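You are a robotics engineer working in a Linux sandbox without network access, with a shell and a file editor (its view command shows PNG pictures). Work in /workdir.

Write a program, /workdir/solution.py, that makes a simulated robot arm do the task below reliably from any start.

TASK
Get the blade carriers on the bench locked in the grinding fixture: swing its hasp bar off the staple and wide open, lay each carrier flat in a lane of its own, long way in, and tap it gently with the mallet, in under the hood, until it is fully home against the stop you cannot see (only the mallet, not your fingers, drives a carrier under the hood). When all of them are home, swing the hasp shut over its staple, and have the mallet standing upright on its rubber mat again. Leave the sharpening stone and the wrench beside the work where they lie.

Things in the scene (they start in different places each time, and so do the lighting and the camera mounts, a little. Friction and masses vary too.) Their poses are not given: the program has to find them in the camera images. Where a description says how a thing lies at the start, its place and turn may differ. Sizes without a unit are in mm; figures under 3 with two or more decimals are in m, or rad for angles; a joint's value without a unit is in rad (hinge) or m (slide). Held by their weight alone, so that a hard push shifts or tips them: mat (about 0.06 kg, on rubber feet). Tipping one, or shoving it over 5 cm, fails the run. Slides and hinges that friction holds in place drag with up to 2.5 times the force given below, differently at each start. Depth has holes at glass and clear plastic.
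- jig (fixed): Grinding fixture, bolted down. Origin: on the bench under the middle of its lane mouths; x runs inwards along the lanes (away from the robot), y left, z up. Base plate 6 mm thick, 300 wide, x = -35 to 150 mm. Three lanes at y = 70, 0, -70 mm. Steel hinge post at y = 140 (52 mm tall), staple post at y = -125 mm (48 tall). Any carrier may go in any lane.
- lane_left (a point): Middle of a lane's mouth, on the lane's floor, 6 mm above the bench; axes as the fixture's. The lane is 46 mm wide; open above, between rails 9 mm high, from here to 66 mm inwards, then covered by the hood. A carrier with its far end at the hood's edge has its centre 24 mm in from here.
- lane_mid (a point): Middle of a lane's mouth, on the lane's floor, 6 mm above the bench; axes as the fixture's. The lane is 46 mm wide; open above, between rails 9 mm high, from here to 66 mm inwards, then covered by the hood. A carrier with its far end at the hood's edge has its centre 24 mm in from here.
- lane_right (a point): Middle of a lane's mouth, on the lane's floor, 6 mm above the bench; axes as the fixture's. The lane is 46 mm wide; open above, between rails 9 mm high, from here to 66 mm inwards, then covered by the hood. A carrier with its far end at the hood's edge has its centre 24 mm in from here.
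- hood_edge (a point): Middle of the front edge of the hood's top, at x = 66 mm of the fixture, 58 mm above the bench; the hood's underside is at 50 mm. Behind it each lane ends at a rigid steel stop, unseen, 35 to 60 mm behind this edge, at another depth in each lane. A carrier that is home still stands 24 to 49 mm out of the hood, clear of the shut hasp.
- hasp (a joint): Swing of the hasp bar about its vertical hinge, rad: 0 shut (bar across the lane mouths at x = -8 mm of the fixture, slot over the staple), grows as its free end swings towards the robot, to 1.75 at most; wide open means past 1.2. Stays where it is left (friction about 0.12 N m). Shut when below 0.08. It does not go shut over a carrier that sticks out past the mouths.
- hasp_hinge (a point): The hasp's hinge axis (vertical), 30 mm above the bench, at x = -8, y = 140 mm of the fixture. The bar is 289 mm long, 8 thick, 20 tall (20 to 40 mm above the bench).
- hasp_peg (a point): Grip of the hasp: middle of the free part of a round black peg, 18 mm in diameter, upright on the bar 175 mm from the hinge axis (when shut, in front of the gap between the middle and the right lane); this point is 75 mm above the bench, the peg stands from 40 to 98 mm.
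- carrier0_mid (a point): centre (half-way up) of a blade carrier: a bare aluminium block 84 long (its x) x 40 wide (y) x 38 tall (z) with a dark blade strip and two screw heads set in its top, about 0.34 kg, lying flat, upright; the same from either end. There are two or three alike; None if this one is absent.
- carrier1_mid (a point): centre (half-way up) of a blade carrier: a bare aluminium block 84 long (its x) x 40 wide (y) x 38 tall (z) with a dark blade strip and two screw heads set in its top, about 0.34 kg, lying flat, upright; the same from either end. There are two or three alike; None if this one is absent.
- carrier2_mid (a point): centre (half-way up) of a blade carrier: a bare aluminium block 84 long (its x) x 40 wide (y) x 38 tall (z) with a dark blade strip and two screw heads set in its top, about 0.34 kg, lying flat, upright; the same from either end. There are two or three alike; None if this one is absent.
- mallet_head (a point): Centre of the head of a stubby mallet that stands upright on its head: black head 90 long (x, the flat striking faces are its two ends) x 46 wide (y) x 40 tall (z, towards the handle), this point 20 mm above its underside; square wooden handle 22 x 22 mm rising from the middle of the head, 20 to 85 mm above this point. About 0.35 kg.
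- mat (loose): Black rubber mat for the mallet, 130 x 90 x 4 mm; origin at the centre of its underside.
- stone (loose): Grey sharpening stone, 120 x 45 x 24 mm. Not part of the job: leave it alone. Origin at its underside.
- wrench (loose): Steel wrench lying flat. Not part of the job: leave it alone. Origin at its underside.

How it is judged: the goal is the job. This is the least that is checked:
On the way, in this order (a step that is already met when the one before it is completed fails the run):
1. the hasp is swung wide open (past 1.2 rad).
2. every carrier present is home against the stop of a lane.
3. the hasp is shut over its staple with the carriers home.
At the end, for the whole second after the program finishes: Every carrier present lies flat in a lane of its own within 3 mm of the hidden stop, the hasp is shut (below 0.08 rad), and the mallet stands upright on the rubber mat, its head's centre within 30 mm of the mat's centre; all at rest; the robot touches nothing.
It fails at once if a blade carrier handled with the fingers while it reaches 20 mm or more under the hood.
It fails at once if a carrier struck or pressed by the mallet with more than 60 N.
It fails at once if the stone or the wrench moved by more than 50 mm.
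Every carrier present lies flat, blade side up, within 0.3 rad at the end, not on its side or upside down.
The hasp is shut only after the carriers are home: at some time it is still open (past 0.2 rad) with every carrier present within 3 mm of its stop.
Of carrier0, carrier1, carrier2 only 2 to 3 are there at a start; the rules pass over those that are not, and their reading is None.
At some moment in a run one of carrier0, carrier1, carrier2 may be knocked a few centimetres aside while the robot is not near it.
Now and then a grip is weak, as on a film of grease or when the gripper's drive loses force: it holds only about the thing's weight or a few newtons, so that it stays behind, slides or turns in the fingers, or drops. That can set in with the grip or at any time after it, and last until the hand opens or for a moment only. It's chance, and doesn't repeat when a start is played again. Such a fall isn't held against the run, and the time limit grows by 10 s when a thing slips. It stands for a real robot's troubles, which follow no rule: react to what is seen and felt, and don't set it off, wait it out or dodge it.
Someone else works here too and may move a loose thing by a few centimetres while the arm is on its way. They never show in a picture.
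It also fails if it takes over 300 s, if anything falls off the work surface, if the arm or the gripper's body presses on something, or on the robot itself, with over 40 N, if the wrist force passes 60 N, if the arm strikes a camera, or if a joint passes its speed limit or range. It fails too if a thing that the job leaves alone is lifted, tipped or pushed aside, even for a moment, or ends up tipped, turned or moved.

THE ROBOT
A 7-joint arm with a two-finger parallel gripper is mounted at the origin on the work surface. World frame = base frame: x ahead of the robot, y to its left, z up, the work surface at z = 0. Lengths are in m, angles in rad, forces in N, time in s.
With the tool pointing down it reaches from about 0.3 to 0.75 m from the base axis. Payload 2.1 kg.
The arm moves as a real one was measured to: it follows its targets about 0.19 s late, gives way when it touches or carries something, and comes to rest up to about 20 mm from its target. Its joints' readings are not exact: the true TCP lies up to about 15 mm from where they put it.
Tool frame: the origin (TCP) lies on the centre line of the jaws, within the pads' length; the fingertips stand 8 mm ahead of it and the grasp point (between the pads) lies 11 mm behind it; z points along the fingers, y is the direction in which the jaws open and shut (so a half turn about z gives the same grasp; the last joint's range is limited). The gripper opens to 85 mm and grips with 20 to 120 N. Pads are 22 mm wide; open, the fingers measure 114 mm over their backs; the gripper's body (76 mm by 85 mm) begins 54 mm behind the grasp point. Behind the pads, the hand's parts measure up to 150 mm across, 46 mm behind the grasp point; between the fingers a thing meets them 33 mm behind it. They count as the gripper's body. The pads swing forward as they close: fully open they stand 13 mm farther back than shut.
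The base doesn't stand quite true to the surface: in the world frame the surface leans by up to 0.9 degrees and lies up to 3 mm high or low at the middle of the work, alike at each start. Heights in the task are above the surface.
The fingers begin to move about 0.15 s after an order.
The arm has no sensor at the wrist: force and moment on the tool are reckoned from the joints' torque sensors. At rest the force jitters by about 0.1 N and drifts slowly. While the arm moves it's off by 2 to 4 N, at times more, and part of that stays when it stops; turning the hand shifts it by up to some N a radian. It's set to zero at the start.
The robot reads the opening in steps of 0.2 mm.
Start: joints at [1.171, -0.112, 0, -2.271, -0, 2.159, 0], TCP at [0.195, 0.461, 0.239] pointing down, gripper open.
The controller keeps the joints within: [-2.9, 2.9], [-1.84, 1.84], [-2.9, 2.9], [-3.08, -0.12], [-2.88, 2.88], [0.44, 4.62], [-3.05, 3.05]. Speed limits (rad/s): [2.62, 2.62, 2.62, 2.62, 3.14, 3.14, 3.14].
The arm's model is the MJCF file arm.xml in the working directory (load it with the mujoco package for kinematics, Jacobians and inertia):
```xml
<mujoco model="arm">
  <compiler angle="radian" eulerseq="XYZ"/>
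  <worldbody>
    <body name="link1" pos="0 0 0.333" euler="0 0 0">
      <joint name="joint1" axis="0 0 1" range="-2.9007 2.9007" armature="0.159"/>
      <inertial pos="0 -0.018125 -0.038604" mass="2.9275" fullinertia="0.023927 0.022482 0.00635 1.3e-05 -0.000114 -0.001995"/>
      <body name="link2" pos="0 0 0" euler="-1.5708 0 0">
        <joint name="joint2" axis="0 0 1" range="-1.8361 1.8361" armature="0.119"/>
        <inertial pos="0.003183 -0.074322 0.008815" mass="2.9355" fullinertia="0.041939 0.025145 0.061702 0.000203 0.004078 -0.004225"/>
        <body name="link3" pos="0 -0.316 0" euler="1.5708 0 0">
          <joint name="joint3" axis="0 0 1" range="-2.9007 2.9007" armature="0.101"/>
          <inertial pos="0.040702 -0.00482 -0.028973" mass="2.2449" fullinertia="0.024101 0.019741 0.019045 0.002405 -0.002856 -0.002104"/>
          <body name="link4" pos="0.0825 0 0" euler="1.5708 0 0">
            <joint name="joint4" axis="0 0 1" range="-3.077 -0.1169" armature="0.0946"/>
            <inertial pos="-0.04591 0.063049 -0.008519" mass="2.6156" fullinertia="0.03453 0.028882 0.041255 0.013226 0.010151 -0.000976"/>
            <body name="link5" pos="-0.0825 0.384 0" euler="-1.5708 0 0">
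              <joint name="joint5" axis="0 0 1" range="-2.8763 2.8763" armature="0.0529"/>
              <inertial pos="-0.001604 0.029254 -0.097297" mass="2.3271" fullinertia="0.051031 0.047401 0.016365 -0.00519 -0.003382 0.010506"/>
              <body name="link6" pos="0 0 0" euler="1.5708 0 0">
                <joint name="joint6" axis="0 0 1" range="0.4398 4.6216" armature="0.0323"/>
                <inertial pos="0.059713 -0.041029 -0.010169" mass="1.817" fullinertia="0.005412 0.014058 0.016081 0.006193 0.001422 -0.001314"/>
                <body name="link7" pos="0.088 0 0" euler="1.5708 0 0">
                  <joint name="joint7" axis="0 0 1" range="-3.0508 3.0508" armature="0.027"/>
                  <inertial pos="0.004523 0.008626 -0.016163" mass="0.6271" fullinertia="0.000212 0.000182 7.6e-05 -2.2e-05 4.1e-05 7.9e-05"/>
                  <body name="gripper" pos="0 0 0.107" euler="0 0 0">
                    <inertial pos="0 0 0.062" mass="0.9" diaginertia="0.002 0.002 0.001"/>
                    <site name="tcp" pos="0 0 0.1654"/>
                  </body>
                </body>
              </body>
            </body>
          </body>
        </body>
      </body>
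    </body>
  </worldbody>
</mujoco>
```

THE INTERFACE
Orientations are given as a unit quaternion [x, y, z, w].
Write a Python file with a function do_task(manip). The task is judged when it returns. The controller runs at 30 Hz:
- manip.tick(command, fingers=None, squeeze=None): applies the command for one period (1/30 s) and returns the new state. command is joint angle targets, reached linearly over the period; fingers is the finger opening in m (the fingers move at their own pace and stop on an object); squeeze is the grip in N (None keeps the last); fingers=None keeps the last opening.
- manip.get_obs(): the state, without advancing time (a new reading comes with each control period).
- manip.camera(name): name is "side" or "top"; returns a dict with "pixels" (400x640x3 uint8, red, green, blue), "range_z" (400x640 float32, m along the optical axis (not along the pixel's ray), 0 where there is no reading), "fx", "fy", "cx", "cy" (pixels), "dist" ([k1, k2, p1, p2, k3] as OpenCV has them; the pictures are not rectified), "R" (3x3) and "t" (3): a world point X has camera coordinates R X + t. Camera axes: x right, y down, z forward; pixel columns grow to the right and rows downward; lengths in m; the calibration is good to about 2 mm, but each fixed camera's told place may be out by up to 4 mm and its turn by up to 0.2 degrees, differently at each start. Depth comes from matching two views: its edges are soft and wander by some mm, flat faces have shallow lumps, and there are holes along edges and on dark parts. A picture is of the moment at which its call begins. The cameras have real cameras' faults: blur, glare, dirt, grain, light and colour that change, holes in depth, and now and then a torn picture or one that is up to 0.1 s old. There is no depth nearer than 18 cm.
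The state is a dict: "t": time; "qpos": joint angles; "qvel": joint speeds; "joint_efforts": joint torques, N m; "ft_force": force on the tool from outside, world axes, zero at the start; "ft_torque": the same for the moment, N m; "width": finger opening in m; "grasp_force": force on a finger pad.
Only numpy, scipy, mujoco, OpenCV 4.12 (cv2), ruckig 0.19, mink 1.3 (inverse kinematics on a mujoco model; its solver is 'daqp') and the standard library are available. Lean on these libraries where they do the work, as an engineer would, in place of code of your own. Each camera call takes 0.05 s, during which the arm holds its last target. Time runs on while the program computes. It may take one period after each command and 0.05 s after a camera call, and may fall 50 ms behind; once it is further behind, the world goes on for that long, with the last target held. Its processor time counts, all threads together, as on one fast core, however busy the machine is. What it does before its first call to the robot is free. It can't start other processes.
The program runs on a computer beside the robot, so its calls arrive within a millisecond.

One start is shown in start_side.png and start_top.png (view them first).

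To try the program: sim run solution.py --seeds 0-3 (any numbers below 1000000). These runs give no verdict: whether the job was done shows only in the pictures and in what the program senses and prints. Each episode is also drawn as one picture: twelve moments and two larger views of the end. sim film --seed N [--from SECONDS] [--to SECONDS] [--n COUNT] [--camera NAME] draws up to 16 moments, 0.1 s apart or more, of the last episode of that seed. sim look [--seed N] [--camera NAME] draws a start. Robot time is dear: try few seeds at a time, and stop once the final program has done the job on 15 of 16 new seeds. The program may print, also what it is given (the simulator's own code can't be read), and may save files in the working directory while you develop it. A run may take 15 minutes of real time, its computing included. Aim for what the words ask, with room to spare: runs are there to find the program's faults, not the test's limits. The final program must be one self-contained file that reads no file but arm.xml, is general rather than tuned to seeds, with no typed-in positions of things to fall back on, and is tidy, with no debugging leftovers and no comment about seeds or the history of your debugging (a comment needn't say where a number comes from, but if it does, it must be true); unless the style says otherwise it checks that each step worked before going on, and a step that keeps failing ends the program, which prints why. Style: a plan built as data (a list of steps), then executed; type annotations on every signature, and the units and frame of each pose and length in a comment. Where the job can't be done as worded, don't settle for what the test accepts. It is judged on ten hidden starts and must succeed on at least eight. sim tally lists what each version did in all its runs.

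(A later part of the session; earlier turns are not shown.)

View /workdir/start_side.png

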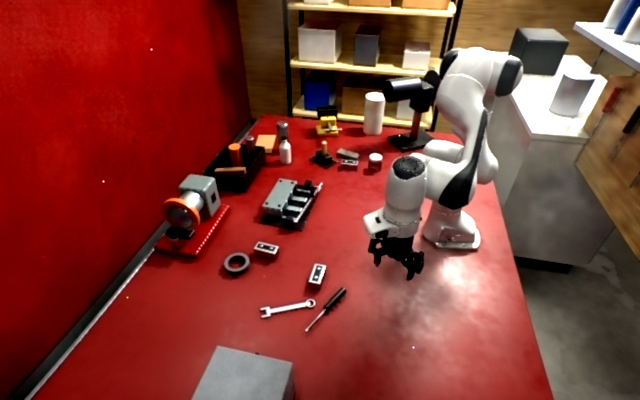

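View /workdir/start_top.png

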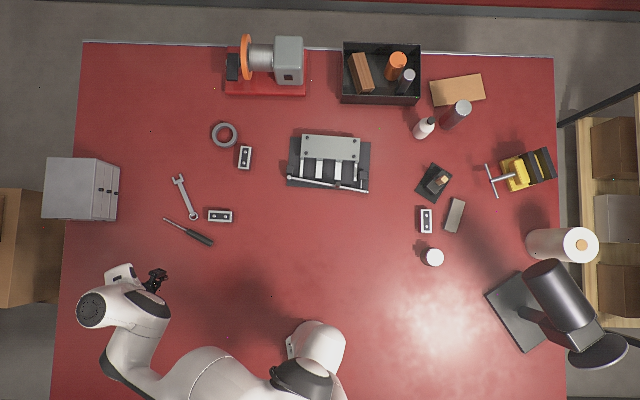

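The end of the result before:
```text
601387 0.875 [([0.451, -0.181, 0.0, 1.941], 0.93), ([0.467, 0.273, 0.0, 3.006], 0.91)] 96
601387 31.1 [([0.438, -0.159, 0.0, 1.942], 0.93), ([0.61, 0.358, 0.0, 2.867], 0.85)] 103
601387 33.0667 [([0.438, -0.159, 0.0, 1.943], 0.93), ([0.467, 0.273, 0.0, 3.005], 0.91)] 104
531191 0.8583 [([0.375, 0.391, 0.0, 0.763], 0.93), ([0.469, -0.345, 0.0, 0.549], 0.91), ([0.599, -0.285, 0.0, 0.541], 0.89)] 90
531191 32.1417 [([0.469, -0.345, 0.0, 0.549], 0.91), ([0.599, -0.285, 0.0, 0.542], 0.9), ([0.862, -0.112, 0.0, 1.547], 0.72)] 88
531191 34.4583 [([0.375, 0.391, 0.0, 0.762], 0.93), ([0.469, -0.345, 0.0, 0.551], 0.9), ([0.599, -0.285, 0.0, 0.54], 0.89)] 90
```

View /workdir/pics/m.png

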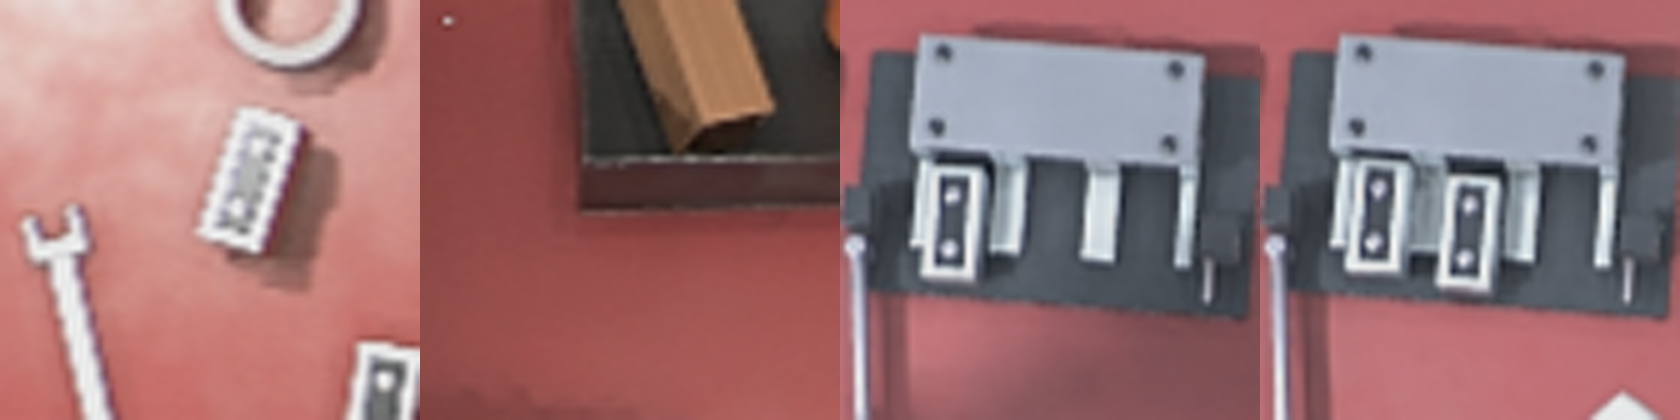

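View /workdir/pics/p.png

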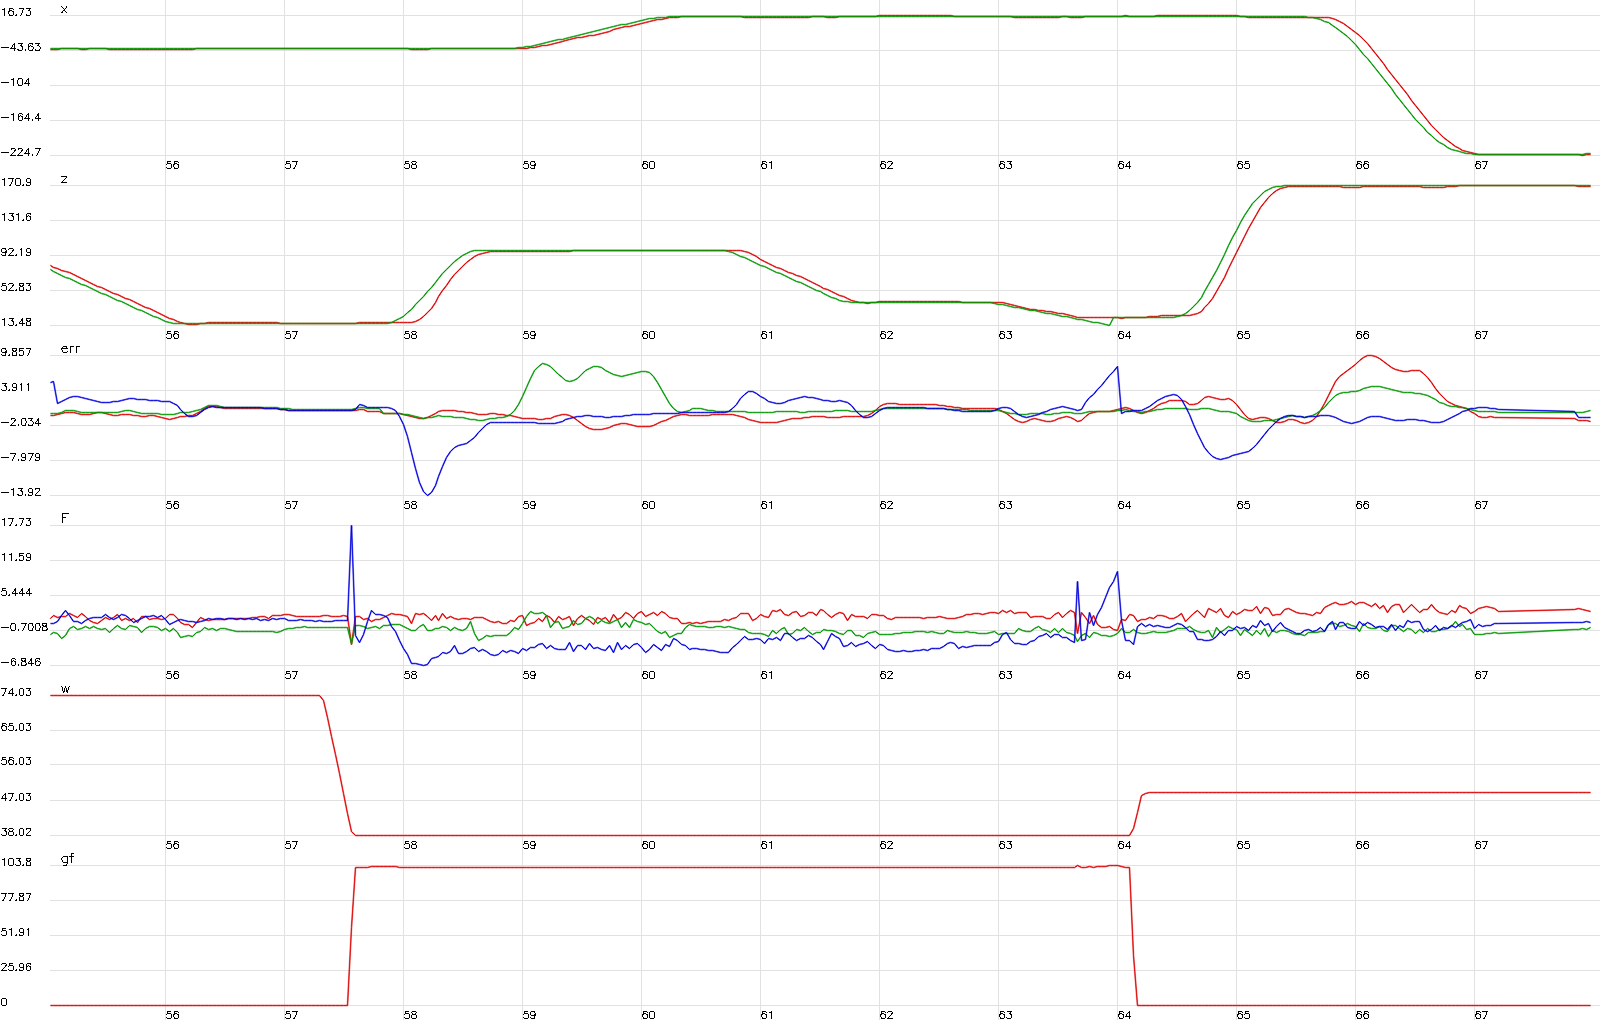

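```bash
cd /workdir; mkdir -p data/st; cat > dev/grab.py <<'E'
import pickle
def do_task(manip):
    d={'top':[manip.camera('top') for _ in range(5)],'side':[manip.camera('side')]}
    name='/workdir/data/st/%d.pkl'%abs(d['top'][0]['t'][0]*1e8)
    pickle.dump(d,open(name,'wb'));print(name)
E
sim run dev/grab.py --seeds 100-159 > dev/grab.out; tail -3 dev/grab.out; python - <<'E'
import re,os
for s,n in re.findall(r'seed (\d+): ran.*?(/workdir/data/st/\d+.pkl)',open('dev/grab.out').read(),re.S): os.rename(n,f'data/s{s}.pkl')
E
ls data/s*.pkl | wc -l
cat > dev/t3.py <<'E'
from ld import *
import glob
from multiprocessing import Pool
def one(n):
    cv2.setNumThreads(1)
    d=pickle.load(open(n,'rb'));b=S.find_bench(d['top'][:5]);v=S.View(d['top'][:5],b);out=[n[5:-4]]
    def T(fn,*a):
        ms.clear()
        try:r=fn(*a)
        except S.StepFailed as e:r=None;out.append('FAIL')
        out.append([m for _,m in ms]);return r
    F=T(S.find_fixture,v)
    if F is not None: out+=[F[[0,1,3]],round(T(S.find_hasp,v,F) or 0,3),T(S.find_seated,v,F)]
    out.append(len(T(S.find_carriers,v)));m=T(S.find_mallet,v)
    if m is not None:
        k=T(S.find_mat,v,m)
        if k is not None:out.append('%.0f %.2f'%(S.apart(m,k)*1e3,S.fold(m[3]-k[3])))
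    im=v.colour[100:270,160:480].astype(np.uint8)[...,::-1].copy()
    for c in S.find_carriers(v):cv2.circle(im,tuple((v.project(c[:3]+[0,0,.038])-[160,100]).astype(int)),16,(0,255,0),1)
    cv2.putText(im,out[0],(2,12),0,.45,(255,255,0))
    return out,im
if __name__=='__main__':
    R=Pool(4).map(one,sorted(glob.glob('data/s*.pkl')))
    for o,_ in R:print(*o)
    I=[i for _,i in R];I+=[I[0]*0]*(-len(I)%6);cv2.imwrite('pics/all.png',np.vstack([np.hstack(I[i:i+6]) for i in range(0,len(I),6)]))
E
OPENBLAS_NUM_THREADS=1 python dev/t3.py
```

View /workdir/pics/all.png

```text
  printed:
    /workdir/data/st/667733.pkl
60 run
72
s0 [0.95] [] [0.54, 0.46, 0.2] [ 0.542  0.086 -0.176] 0.1 {} [0.92, 0.9, 0.9] 3 [0.94, 0.96] [0.97] 3 0.20
s1 [0.97] [] [0.15, 0.51, 0.51] [ 0.593 -0.06   0.163] 0.035 {} [0.95, 0.92, 0.9] 3 [0.98, 0.95] [0.99] 10 0.00
s10 [0.98] [] [0.58, 0.1, 0.13] [ 0.53  -0.    -0.125] 0.065 {} [0.91, 0.86, 0.91] 3 [0.93, 0.95] [0.98] 8 -0.21
s100 [0.98] [] [0.5, 0.48, 0.46] [ 0.601  0.079 -0.165] 0.125 {} [0.93, 0.92, 0.93] 3 [0.96, 0.95] [0.97] 8 -0.13
s101 [0.96] [] [0.58, 0.57, 0.52] [0.635 0.09  0.032] 0.04 {} [0.94, 0.91, 0.01] 2 [0.94, 0.96] [0.96] 5 0.05
s102 [0.95] [] [0.56, 0.55, 0.6] [ 0.597  0.096 -0.07 ] 0.08 {} [0.91, 0.91, 0.66, 0.58, 0.57, 0.58, 0.55, 0.57, 0.5] 2 [0.92, 0.87] [0.96] 9 -0.14
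s103 [0.97] [] [0.51, 0.48, 0.48] [ 0.618 -0.141  0.133] 0.1 {} [0.93, 0.93] 2 [0.94, 0.92] [0.98] 5 -0.10
s104 [0.96] [] [0.56, 0.34, 0.08] [ 0.586  0.012 -0.131] 0.045 {} [0.89, 0.91] 2 [0.93, 0.98] [0.99] 9 -0.19
s105 [0.9] [] [0.63, 0.31, 0.57] [ 0.556 -0.051 -0.002] 0.045 {} [0.93, 0.85, 0.91] 3 [0.93, 0.93] [0.96] 3 0.13
s106 [0.97] [] [0.41, 0.31, 0.13] [ 0.628  0.011 -0.017] 0.115 {} [0.89, 0.91] 2 [0.93, 0.95] [0.95] 8 0.12
s107 [0.97] [] [0.58, 0.52, 0.5] [ 0.553 -0.123  0.084] 0.065 {} [0.93, 0.93] 2 [0.92, 0.88] [0.95] 6 0.20
s108 [0.92] [] [0.46, 0.56, 0.53] [ 0.571 -0.08  -0.057] 0.025 {} [0.91, 0.93, 0.93] 3 [0.95, 0.97] [0.99] 8 0.06
s109 [0.96] [] [0.58, 0.54, 0.14] [ 0.612  0.085 -0.063] 0.065 {} [0.89, 0.91, 0.92] 3 [0.94, 0.91] [0.98] 6 -0.15
s11 [0.96] [] [0.59, 0.6, 0.56] [ 0.543  0.116 -0.172] 0.025 {} [0.88, 0.9, 0.92] 3 [0.93, 0.95] [0.97] 3 -0.05
s110 [0.94] [] [0.14, 0.36, 0.36] [ 0.53  -0.089 -0.002] 0.035 {} [0.93, 0.9, 0.89] 3 [0.95, 0.87] [0.76] 5 -0.10
s111 [0.94] [] [0.51, 0.12, 0.35] [ 0.634 -0.006  0.051] 0.09 {} [0.91, 0.93, 0.92, 0.7] 4 [0.92, 0.95] [0.98] 4 -0.09
s112 [0.94] [] [0.63, 0.6, 0.26] [ 0.563  0.127 -0.17 ] 0.01 {} [0.92, 0.92] 2 [0.89, 0.95] [0.95] 6 -0.01
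s113 [0.96] [] [0.1, 0.51, 0.51] [ 0.592 -0.062  0.036] 0.06 {} [0.92, 0.62, 0.64, 0.62, 0.66, 0.91] 2 [0.9, 0.94] [0.98] 8 0.08
s114 [0.94] [] [0.27, 0.4, 0.43] [ 0.539 -0.038  0.07 ] 0.07 {} [0.91, 0.89] 2 [0.94, 0.96] [0.98] 5 -0.01
s115 [0.91] [] [0.62, 0.28, 0.27] [0.571 0.024 0.115] -0.005 {} [0.91, 0.92, 0.92] 3 [0.96, 0.95] [0.98] 7 -0.21
s116 [0.96] [] [0.6, 0.52, 0.11] [0.56  0.151 0.159] 0.055 {} [0.91, 0.89] 2 [0.96, 0.94] [0.97] 9 0.05
s117 [0.93] [] [0.31, 0.5, 0.46] [ 0.646  0.037 -0.049] 0.06 {} [0.9, 0.89, 0.65] 2 [0.97, 0.93] [0.96] 2 -0.12
s118 [0.97] [] [0.58, 0.07, 0.49] [ 0.562  0.003 -0.103] 0.06 {} [0.93, 0.9] 2 [0.96, 0.94] [0.98] 7 -0.07
s119 [0.97] [] [0.52, 0.16, 0.33] [ 0.532 -0.007 -0.13 ] 0.1 {} [0.92, 0.93, 0.65, 0.56] 2 [0.9, 0.96] [0.94] 10 -0.00
s120 [0.96] [] [0.58, 0.52, 0.46] [0.642 0.015 0.053] 0.07 {} [0.86, 0.93] 2 [0.92, 0.95] [0.93] 6 0.17
s121 [0.94] [] [0.61, 0.5, 0.17] [0.579 0.091 0.029] 0.065 {} [0.93, 0.93, 0.89] 3 [0.93, 0.95] [0.98] 3 0.05
s122 [0.94] [] [0.44, 0.51, 0.49] [ 0.612 -0.076 -0.109] 0.095 {} [0.87, 0.88] 2 [0.94, 0.96] [0.97] 8 -0.08
s123 [0.9] [] [0.4, 0.55, 0.54] [ 0.589  0.024 -0.111] 0.01 {} [0.92, 0.9, 0.89] 3 [0.95, 0.95] [0.96] 4 0.03
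s124 [0.95] [] [0.43, 0.06, 0.47] [ 0.573 -0.056  0.087] 0.075 {} [0.91, 0.93, 0.66, 0.54, 0.59, 0.6, 0.6] 2 [0.91, 0.87] [0.93] 3 -0.30
s125 [0.96] [] [0.61, 0.62, 0.58] [ 0.569 -0.12  -0.115] 0.015 {} [0.9, 0.91] 2 [0.88, 0.94] [0.92] 1 0.04
s126 [0.91] [] [0.6, 0.65, 0.26] [0.567 0.084 0.171] 0.015 {} [0.89, 0.89, 0.91] 3 [0.94, 0.94] [0.97] 3 0.23
s127 [0.9] [] [0.26, 0.51, 0.58] [ 0.585 -0.074  0.145] 0.03 {} [0.9, 0.89] 2 [0.93, 0.95] [0.82] 5 0.17
s128 [0.97] [] [0.14, 0.65, 0.6] [ 0.525 -0.05  -0.034] 0.01 {} [0.93, 0.93] 2 [0.88, 0.87] [0.96] 6 -0.05
s129 [0.97] [] [0.54, 0.55, 0.49] [ 0.616 -0.106  0.144] 0.095 {} [0.91, 0.86, 0.62] 2 [0.88, 0.94] [0.95] 5 -0.21
s130 [0.96] [] [0.15, 0.48, 0.42] [ 0.498 -0.103 -0.036] 0.09 {} [0.89, 0.77] 2 [0.91, 0.86] [0.92] 6 -0.18
s131 [0.97] [] [0.57, 0.59, 0.6] [ 0.605  0.077 -0.129] 0.015 {} [0.93, 0.92, 0.93] 3 [0.95, 0.97] [0.96] 8 0.06
s132 [0.96] [] [0.38, 0.61, 0.54] [ 0.615 -0.05   0.138] 0.095 {} [0.91] 1 [0.96, 0.95] [0.98] 7 0.10
s133 [0.96] [] [0.56, 0.5, 0.08] [0.634 0.08  0.023] 0.075 {} [0.85, 0.9, 0.91, 0.59] 3 [0.93, 0.97] [0.97] 5 0.22
s134 [0.96] [] [0.07, 0.56, 0.39] [ 0.565 -0.046  0.101] 0.04 {} [0.92, 0.92, 0.86] 3 [0.93, 0.92] [0.96] 5 0.18
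s135 [0.96] [] [0.51, 0.56, 0.53] [ 0.644 -0.042  0.173] 0.03 {} [0.92, 0.93] 2 [0.98, 0.93] [0.97] 4 0.30
s136 [0.97] [] [0.54, 0.4, 0.14] [ 0.521  0.064 -0.045] 0.105 {} [0.91, 0.9, 0.71, 0.6, 0.64, 0.6] 3 [0.95, 0.94] [0.99] 4 0.09
s137 [0.91] [] [0.5, 0.58, 0.59] [ 0.586 -0.083  0.04 ] 0.045 {} [0.93, 0.91] 2 [0.87, 0.94] [0.94] 5 -0.14
s138 [0.95] [] [0.33, 0.13, 0.36] [0.615 0.02  0.157] 0.105 {} [0.89, 0.87] 2 [0.95, 0.94] [0.97] 5 0.13
s139 [0.94] [] [0.59, 0.48, 0.11] [ 0.612  0.019 -0.152] 0.115 {} [0.92, 0.92] 2 [0.9, 0.97] [0.96] 9 0.10
s140 [0.92] [] [0.53, 0.52, 0.59] [ 0.57  -0.062 -0.098] 0.07 {} [0.92, 0.92, 0.92] 3 [0.93, 0.94] [0.96] 6 -0.07
s141 [0.97] [] [0.58, 0.47, 0.5] [ 0.543 -0.05  -0.116] 0.065 {} [0.92, 0.9, 0.67] 2 [0.91, 0.92] [0.97] 8 -0.45
s142 [0.96] [] [0.04, 0.31, 0.33] [ 0.593 -0.04   0.163] 0.095 {} [0.92, 0.88, 0.88] 3 [0.93, 0.94] [0.99] 9 0.04
s143 [0.95] [] [0.34, 0.13, 0.46] [ 0.586 -0.037  0.057] 0.085 {} [0.91, 0.88, 0.6] 2 [0.9, 0.87] [0.93] 5 0.26
s144 [0.95] [] [0.58, 0.55, 0.09] [ 0.618  0.047 -0.146] 0.035 {} [0.92, 0.92, 0.91] 3 [0.92, 0.94] [0.88] 3 0.06
s145 [0.98] [] [0.55, 0.52, 0.21] [ 0.624  0.054 -0.104] 0.105 {} [0.93, 0.94, 0.91] 3 [0.98, 0.95] [0.97] 6 0.05
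s146 [0.95] [] [0.53, 0.44, 0.54] [ 0.585  0.005 -0.055] 0.11 {} [0.94, 0.93, 0.65] 2 [0.86, 0.95] [0.97] 9 -0.23
s147 [0.96] [] [0.54, 0.65, 0.5] [0.591 0.    0.02 ] 0.095 {} [0.93, 0.92, 0.84] 3 [0.98, 0.94] [0.97] 6 0.03
s148 [0.93] [] [0.33, 0.32, 0.53] [ 0.597 -0.016  0.057] 0.035 {} [0.9, 0.91] 2 [0.87, 0.9] [0.91] 3 0.22
s149 [0.95] [] [0.48, 0.5, 0.48] [ 0.507 -0.036  0.088] 0.06 {} [0.93, 0.77] 2 [0.89, 0.95] [0.99] 6 -0.10
s150 [0.96] [] [0.55, 0.41, 0.45] [ 0.519  0.029 -0.06 ] 0.09 {} [0.94, 0.92, 0.92] 3 [0.95, 0.88] [0.96] 7 -0.15
s151 [0.95] [] [0.36, 0.59, 0.5] [ 0.542 -0.025  0.066] 0.06 {} [0.9, 0.88, 0.63] 2 [0.93, 0.96] [0.97] 10 -0.01
s152 [0.92] [] [0.51, 0.45, 0.57] [0.633 0.022 0.013] 0.06 {} [0.93, 0.89] 2 [0.92, 0.96] [0.96] 6 -0.18
s153 [0.93] [] [0.24, 0.56, 0.51] [ 0.632 -0.019  0.127] 0.05 {} [0.9, 0.91, 0.92, 0.63] 3 [0.96, 0.95] [0.88] 5 0.13
s154 [0.96] [] [0.51, 0.43, 0.13] [ 0.602  0.057 -0.108] 0.11 {} [0.89, 0.91, 0.9] 3 [0.95, 0.95] [0.98] 7 -0.30
s155 [0.91] [] [0.27, 0.6, 0.53] [ 0.583 -0.081  0.043] 0.025 {} [0.93, 0.93, 0.64, 0.58] 2 [0.91, 0.96] [0.98] 4 -0.06
s156 [0.95] [] [0.29, 0.55, 0.48] [ 0.602 -0.064 -0.151] 0.035 {} [0.92, 0.92, 0.62] 2 [0.88, 0.85] [0.91] 6 0.04
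s157 [0.97] [] [0.6, 0.13, 0.51] [ 0.649 -0.051 -0.113] 0.045 {} [0.93, 0.92, 0.86] 3 [0.9, 0.93] [0.99] 6 0.22
s158 [0.96] [] [0.54, 0.52, 0.08] [0.623 0.073 0.033] 0.09 {} [0.89, 0.9, 0.86] 3 [0.91, 0.91] [0.89] 1 0.20
s159 [0.91] [] [0.16, 0.53, 0.57] [ 0.597 -0.111 -0.079] 0.12 {} [0.92, 0.91, 0.93] 3 [0.87, 0.95] [0.94] 4 -0.15
s2 [0.95] [] [0.59, 0.51, 0.44] [ 0.494  0.056 -0.151] 0.07 {} [0.89, 0.9, 0.81] 3 [0.91, 0.94] [0.94] 15 -0.02
s3 [0.94] [] [0.42, 0.42, 0.22] [0.601 0.049 0.031] 0.015 {} [0.93, 0.91] 2 [0.92, 0.92] [0.98] 6 -0.07
s4 [0.95] [] [0.57, 0.11, 0.45] [ 0.531 -0.026 -0.154] 0.07 {} [0.93, 0.91, 0.89] 3 [0.93, 0.94] [0.96] 7 0.01
s5 [0.97] [] [0.64, 0.63, 0.6] [ 0.627  0.146 -0.08 ] 0.005 {} [0.91, 0.92, 0.84] 3 [0.88, 0.94] [0.98] 7 0.23
s6 [0.97] [] [0.38, 0.23, 0.41] [ 0.597 -0.013 -0.044] 0.125 {} [0.93, 0.93] 2 [0.95, 0.9] [0.97] 3 0.23
s7 [0.94] [] [0.6, 0.58, 0.19] [ 0.595  0.025 -0.095] 0.04 {} [0.91, 0.93, 0.93] 3 [0.93, 0.96] [0.99] 9 0.07
s8 [0.96] [] [0.54, 0.5, 0.46] [ 0.542 -0.028  0.097] 0.1 {} [0.92, 0.93] 2 [0.93, 0.95] [0.99] 8 0.03
s9 [0.97] [] [0.06, 0.47, 0.47] [ 0.654 -0.061  0.097] 0.085 {} [0.87, 0.87] 2 [0.91, 0.87] [0.91] 9 0.14
```

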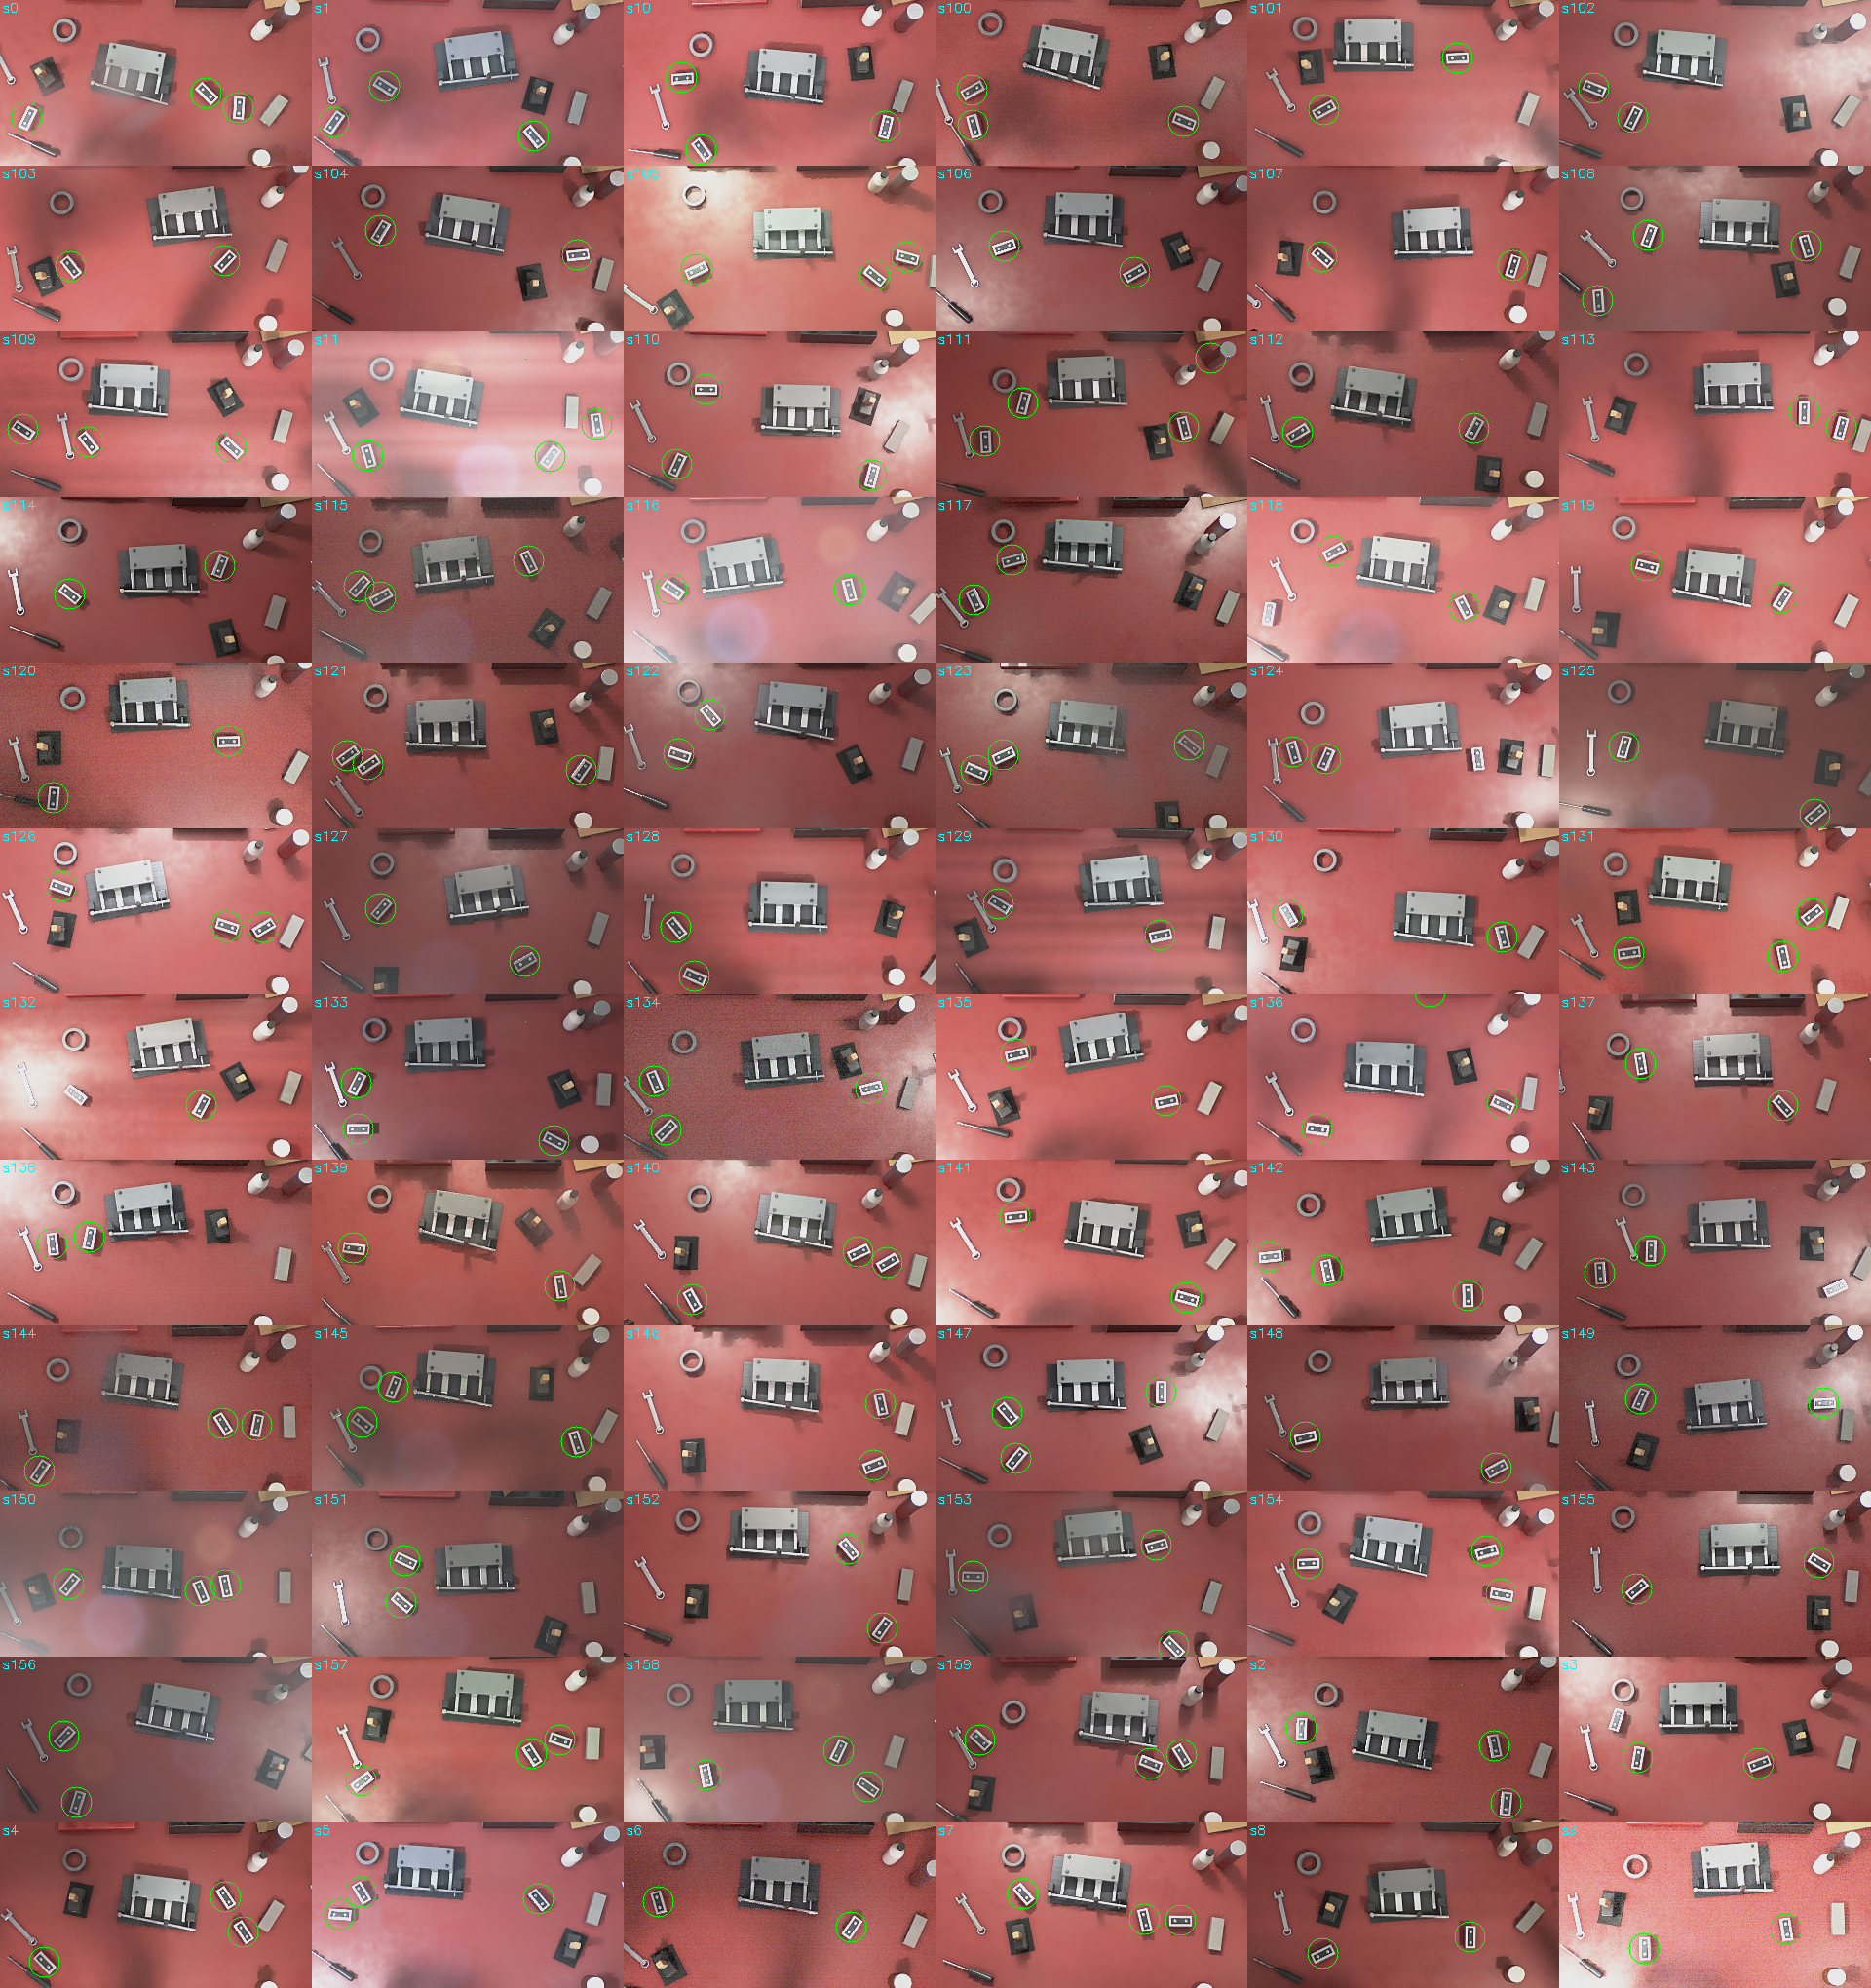

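```bash
cd /workdir; PYTHONPATH=dev python - <<'E'
from ed import edit
s=open('solution.py').read()
a=s.index('def find_carriers');b=s.index('def find_mallet')
s=s[:a]+'''def find_carriers(view: View) -> list[Pose]:
    """The poses of all carriers that show their whole top: known by the blade strip or, where
    glare washes that out, as a pale block of the right shape in depth."""
    top = grid(-0.040, 0.040, -0.018, 0.018, CARRIER[2], 0.002)  # m, carrier frame
    core = top[4:-4, 4:-4]
    around = grid(-0.054, 0.054, -0.033, 0.033, CARRIER[2], CELL)
    block = partial(box, length=CARRIER[0], width=CARRIER[1], blur=0.004)
    found: list[Pose] = []

    def is_new(pose: Pose) -> bool:
        return np.hypot(*pose[:2]) < REACH and all(apart(pose, other) > 0.038 for other in found)

    for guess in search(view, view.grey, CARRIER[2], (0.082, 0.038), carrier_top, 0.45):
        lift = top_height(view, guess, core) - CARRIER[2]
        if not (is_new(guess) and -0.012 < lift < HOOD_TOP + 0.01):
            continue
        if lift > 0.008:  # it lies on something, and so nearer the camera
            sight = view.eye - placed(guess, [0, 0, CARRIER[2]])
            guess[:3] += sight * lift / sight[2]
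        pose, match = fit_pattern(view, view.grey, top, [carrier_top(top)], guess)
        if match > 0.78 and is_new(pose):
            found.append(pose)

    for guess in search(view, np.clip(view.height, 0, HANDLE[2]), CARRIER[2], (0.108, 0.066), block, 0.65):
        if not (is_new(guess) and abs(top_height(view, guess, core) - CARRIER[2]) < 0.008):
            continue
        rough, shape = fit_pattern(view, view.height, around, [block(around)], guess)
        outline = block(around, blur=BLUR)
        pose, match = fit_pattern(view, view.grey, around, [outline, carrier_top(around)], rough)
        greys = view.sample(view.grey, placed(pose, around))
        pale = np.median(greys[outline > 0.5]) > np.percentile(greys[outline < 0.5], 25)
        if shape > 0.8 and match > 0.5 and pale and apart(pose, rough) < 0.012:
            found.append(pose)
    return found


'''+s[b:]
open('solution.py','w').write(s)
edit('solution.py',("WORK_AREA = grid(0.15, 0.87, -0.66, 0.66, 0.0, CELL)  # m, bench frame: what the arm can reach","REACH = 0.79  # m from the base axis, beyond which the hand cannot point down\nWORK_AREA = grid(0.15, 0.87, -0.66, 0.66, 0.0, CELL)  # m, bench frame: the bench ahead of the robot"))
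E
cat > dev/t4.py <<'E'
from ld import *
import glob
from multiprocessing import Pool
def one(n):
    cv2.setNumThreads(1)
    d=pickle.load(open(n,'rb'));b=S.find_bench(d['top'][:5]);v=S.View(d['top'][:5],b)
    ms.clear();c=S.find_carriers(v);nf=len(ms)
    s0=S.search;S.search=lambda v,im,*a:[] if im is v.grey else s0(v,im,*a)
    ms.clear();e=S.find_carriers(v);S.search=s0
    o=[n[5:-4],len(c),len(e),nf,[m for _,m in ms],['%.0f/%.2f'%min((S.apart(x,y)*1e3,S.fold(x[3]-y[3])) for y in c) for x in e]]
    m=S.find_mallet(v);k=S.find_mat(v,m);P=S.placed(m,[0,0,.04]);im=(255*(crop(v,P,45,6)/255)**.6).astype(np.uint8)
    for sz in (S.HEAD,S.HANDLE):
      for p in v.project(S.corners(m,sz)):cv2.circle(im,tuple(((p-v.project(P)+22.5)*6).astype(int)),2,(0,255,0),-1)
    return o,abs(S.fold(m[3]-k[3])),im
if __name__=='__main__':
    R=Pool(4).map(one,sorted(glob.glob('data/s*.pkl')))
    for o,*_ in R:print(*o)
    I=[r[2] for r in sorted(R,key=lambda r:-r[1])[:18]];cv2.imwrite('pics/m.png',np.vstack([np.hstack(I[i:i+6]) for i in range(0,18,6)]))
E
OPENBLAS_NUM_THREADS=1 python dev/t4.py
```

View /workdir/pics/m.png

```text
s0 3 3 5 [0.98, 0.94, 0.98, 0.94, 0.96, 0.92, 0.73, 0.1] ['0/-0.00', '0/0.00', '0/0.00']
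s1 3 3 5 [0.97, 0.96, 0.97, 0.91, 0.96, 0.93, 0.72, 0.15] ['0/0.00', '0/0.00', '0/0.00']
s10 3 3 5 [0.99, 0.94, 0.98, 0.89, 0.95, 0.89, 0.67, 0.06] ['0/0.00', '0/0.00', '0/0.00']
s100 3 3 7 [0.98, 0.91, 0.96, 0.92, 0.92, 0.94, 0.67, 0.05, 0.66, 0.27] ['0/0.00', '0/-0.00', '0/-0.00']
s101 2 2 7 [0.97, 0.91, 0.97, 0.93, 0.78, 0.29, 0.75, 0.02] ['0/-0.01', '0/-0.00']
s102 2 2 2 [0.98, 0.91, 0.97, 0.92] ['0/0.00', '0/-0.00']
s103 2 2 4 [0.98, 0.91, 0.97, 0.95, 0.74, 0.2] ['0/0.01', '0/0.00']
s104 2 2 6 [0.97, 0.91, 0.95, 0.93, 0.77, 0.22, 0.75, 0.06] ['0/0.00', '1/-0.00']
s105 3 3 3 [0.97, 0.86, 0.97, 0.92, 0.97, 0.92] ['0/0.00', '0/-0.00', '0/0.00']
s106 2 2 4 [0.97, 0.88, 0.97, 0.92, 0.73, 0.05] ['0/-0.01', '0/0.00']
s107 2 2 2 [0.96, 0.92, 0.97, 0.93] ['0/0.00', '0/0.00']
s108 3 3 3 [0.98, 0.94, 0.97, 0.95, 0.94, 0.92] ['0/0.00', '0/0.00', '0/0.01']
s109 3 3 5 [0.98, 0.91, 0.98, 0.89, 0.98, 0.92, 0.76, 0.06] ['1/-0.00', '0/-0.01', '0/0.00']
s11 3 3 5 [0.97, 0.88, 0.97, 0.82, 0.96, 0.94, 0.79, 0.17] ['0/-0.00', '1/-0.01', '0/-0.00']
s110 3 3 5 [0.97, 0.91, 0.97, 0.82, 0.94, 0.93, 0.7, 0.08] ['0/0.00', '0/-0.00', '0/0.00']
s111 3 3 3 [0.96, 0.92, 0.97, 0.92, 0.97, 0.91] ['0/-0.00', '0/-0.01', '0/0.00']
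s112 2 2 6 [0.98, 0.92, 0.94, 0.91, 0.76, 0.04, 0.75, 0.1] ['0/0.00', '0/-0.00']
s113 2 2 4 [0.96, 0.9, 0.96, 0.91, 0.71, 0.11] ['0/0.00', '0/0.00']
s114 2 2 2 [0.98, 0.92, 0.96, 0.91] ['0/-0.00', '0/-0.01']
s115 3 3 6 [0.97, 0.93, 0.97, 0.93, 0.97, 0.93, 0.78, 0.09] ['0/0.00', '0/0.00', '0/-0.00']
s116 2 2 2 [0.98, 0.94, 0.97, 0.9] ['0/0.00', '0/-0.00']
s117 2 2 3 [0.97, 0.91, 0.97, 0.9] ['0/0.00', '0/0.01']
s118 3 3 7 [0.97, 0.91, 0.95, 0.91, 0.96, 0.81, 0.7, 0.13] ['0/-0.00', '0/-0.00', '0/0.00']
s119 2 2 4 [0.97, 0.92, 0.95, 0.95, 0.67, 0.05] ['1/0.00', '0/-0.01']
s120 2 2 6 [0.98, 0.9, 0.98, 0.94, 0.77, 0.29, 0.73, 0.11] ['0/0.01', '0/-0.00']
s121 3 3 5 [0.98, 0.91, 0.96, 0.93, 0.97, 0.92, 0.72, 0.11] ['1/-0.00', '0/-0.00', '0/-0.00']
s122 2 2 4 [0.98, 0.92, 0.95, 0.9, 0.71, 0.03] ['0/0.00', '0/-0.00']
s123 3 3 3 [0.98, 0.9, 0.97, 0.9, 0.95, 0.93] ['0/-0.00', '0/0.01', '0/0.00']
s124 3 3 5 [0.97, 0.92, 0.96, 0.88, 0.96, 0.94, 0.73, 0.13] ['1/0.00', '0/-0.00', '0/0.00']
s125 2 2 4 [0.98, 0.92, 0.98, 0.91, 0.78, 0.16] ['0/0.00', '0/-0.00']
s126 3 3 5 [0.98, 0.9, 0.98, 0.9, 0.97, 0.89, 0.73, 0.05] ['0/0.00', '0/-0.00', '0/0.00']
s127 2 2 2 [0.98, 0.91, 0.96, 0.91] ['0/-0.00', '0/0.01']
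s128 2 2 5 [0.98, 0.95, 0.98, 0.94, 0.73, 0.12] ['0/-0.00', '0/-0.00']
s129 2 2 4 [0.97, 0.91, 0.98, 0.88] ['1/0.00', '1/0.00']
s130 2 2 4 [0.97, 0.91, 0.96, 0.84] ['1/0.00', '0/0.00']
s131 3 3 5 [0.96, 0.93, 0.97, 0.91, 0.95, 0.94, 0.74, 0.21] ['0/-0.00', '0/-0.00', '0/-0.00']
s132 2 2 4 [0.98, 0.92, 0.98, 0.72] ['0/-0.01', '0/0.00']
s133 3 3 7 [0.98, 0.92, 0.97, 0.89, 0.96, 0.9, 0.77, 0.11, 0.75, 0.26] ['0/0.00', '0/-0.01', '0/0.00']
s134 3 3 5 [0.98, 0.93, 0.97, 0.94, 0.98, 0.88, 0.72, 0.29] ['0/0.00', '0/0.00', '0/0.00']
s135 2 2 4 [0.97, 0.93, 0.96, 0.94, 0.81, 0.23] ['0/-0.00', '1/-0.00']
s136 2 2 2 [0.97, 0.94, 0.97, 0.91] ['0/-0.01', '0/-0.01']
s137 2 2 4 [0.98, 0.92, 0.98, 0.91, 0.7, 0.04] ['0/0.00', '0/-0.00']
s138 2 2 3 [0.98, 0.79, 0.94, 0.86] ['0/-0.01', '0/0.01']
s139 2 2 5 [0.98, 0.92, 0.98, 0.93, 0.79, 0.08] ['0/0.00', '0/0.00']
s140 3 3 3 [0.98, 0.94, 0.96, 0.94, 0.96, 0.93] ['0/0.00', '0/-0.00', '0/0.00']
s141 2 2 2 [0.97, 0.91, 0.97, 0.92] ['0/-0.00', '0/-0.01']
s142 3 3 5 [0.96, 0.87, 0.95, 0.88, 0.95, 0.94, 0.69, 0.05] ['0/-0.01', '0/-0.01', '0/-0.00']
s143 3 3 5 [0.97, 0.79, 0.96, 0.9, 0.96, 0.92] ['0/0.00', '0/0.00', '0/-0.01']
s144 3 3 3 [0.97, 0.94, 0.96, 0.93, 0.96, 0.93] ['0/0.00', '0/0.00', '0/-0.01']
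s145 3 3 3 [0.96, 0.93, 0.95, 0.93, 0.96, 0.95] ['0/-0.00', '0/-0.00', '0/0.00']
s146 2 2 5 [0.98, 0.95, 0.97, 0.94, 0.75, 0.13] ['0/-0.00', '0/-0.00']
s147 3 3 5 [0.97, 0.94, 0.96, 0.94, 0.95, 0.84, 0.75, 0.15] ['0/0.00', '0/0.00', '0/0.00']
s148 2 2 4 [0.97, 0.93, 0.98, 0.92, 0.74, 0.12] ['0/0.00', '0/-0.00']
s149 2 2 4 [0.97, 0.93, 0.96, 0.74] ['0/0.00', '0/0.00']
s150 3 3 5 [0.97, 0.93, 0.98, 0.94, 0.96, 0.94, 0.73, 0.08] ['0/-0.00', '0/-0.00', '0/0.01']
s151 2 2 6 [0.98, 0.91, 0.96, 0.92, 0.77, 0.22, 0.72, 0.16] ['0/-0.00', '0/0.00']
s152 2 2 4 [0.98, 0.93, 0.91, 0.86, 0.75, 0.21] ['0/0.00', '0/-0.01']
s153 3 3 3 [0.97, 0.93, 0.96, 0.93, 0.97, 0.91] ['0/-0.00', '0/-0.00', '0/-0.00']
s154 3 3 5 [0.96, 0.91, 0.95, 0.94, 0.93, 0.92, 0.75, 0.06] ['0/-0.00', '0/-0.01', '1/0.00']
s155 2 2 4 [0.97, 0.94, 0.97, 0.93, 0.74, 0.22] ['0/0.00', '0/0.00']
s156 2 2 6 [0.96, 0.93, 0.97, 0.93, 0.75, 0.11, 0.69, 0.19] ['0/0.00', '0/-0.00']
s157 3 3 5 [0.98, 0.94, 0.97, 0.94, 0.97, 0.85, 0.73, 0.14] ['0/-0.00', '0/0.00', '0/0.00']
s158 3 3 5 [0.98, 0.91, 0.97, 0.92, 0.96, 0.89, 0.75, 0.17] ['0/0.00', '0/0.00', '0/0.00']
s159 3 3 5 [0.97, 0.92, 0.97, 0.93, 0.95, 0.93, 0.71, 0.26] ['1/0.00', '0/0.00', '0/0.00']
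s2 3 3 3 [0.95, 0.84, 0.97, 0.9, 0.94, 0.92] ['0/0.01', '1/0.00', '0/-0.00']
s3 3 3 5 [0.97, 0.92, 0.97, 0.76, 0.93, 0.89, 0.71, 0.26] ['0/-0.00', '0/-0.00', '0/-0.00']
s4 3 3 5 [0.98, 0.93, 0.97, 0.92, 0.97, 0.92, 0.71, 0.06] ['0/0.00', '0/0.00', '0/-0.00']
s5 3 3 10 [0.96, 0.87, 0.97, 0.93, 0.96, 0.89, 0.74, 0.21, 0.73, 0.14, 0.67, 0.05] ['0/-0.00', '0/0.01', '0/0.00']
s6 2 2 4 [0.98, 0.92, 0.96, 0.93, 0.7, 0.04] ['0/-0.00', '0/-0.00']
s7 3 3 5 [0.98, 0.92, 0.96, 0.93, 0.96, 0.9, 0.71, 0.1] ['0/-0.00', '0/-0.00', '0/-0.00']
s8 2 2 4 [0.97, 0.94, 0.96, 0.91, 0.68, 0.04] ['0/-0.00', '0/0.00']
s9 2 2 2 [0.96, 0.88, 0.95, 0.8] ['0/-0.01', '0/0.01']
```

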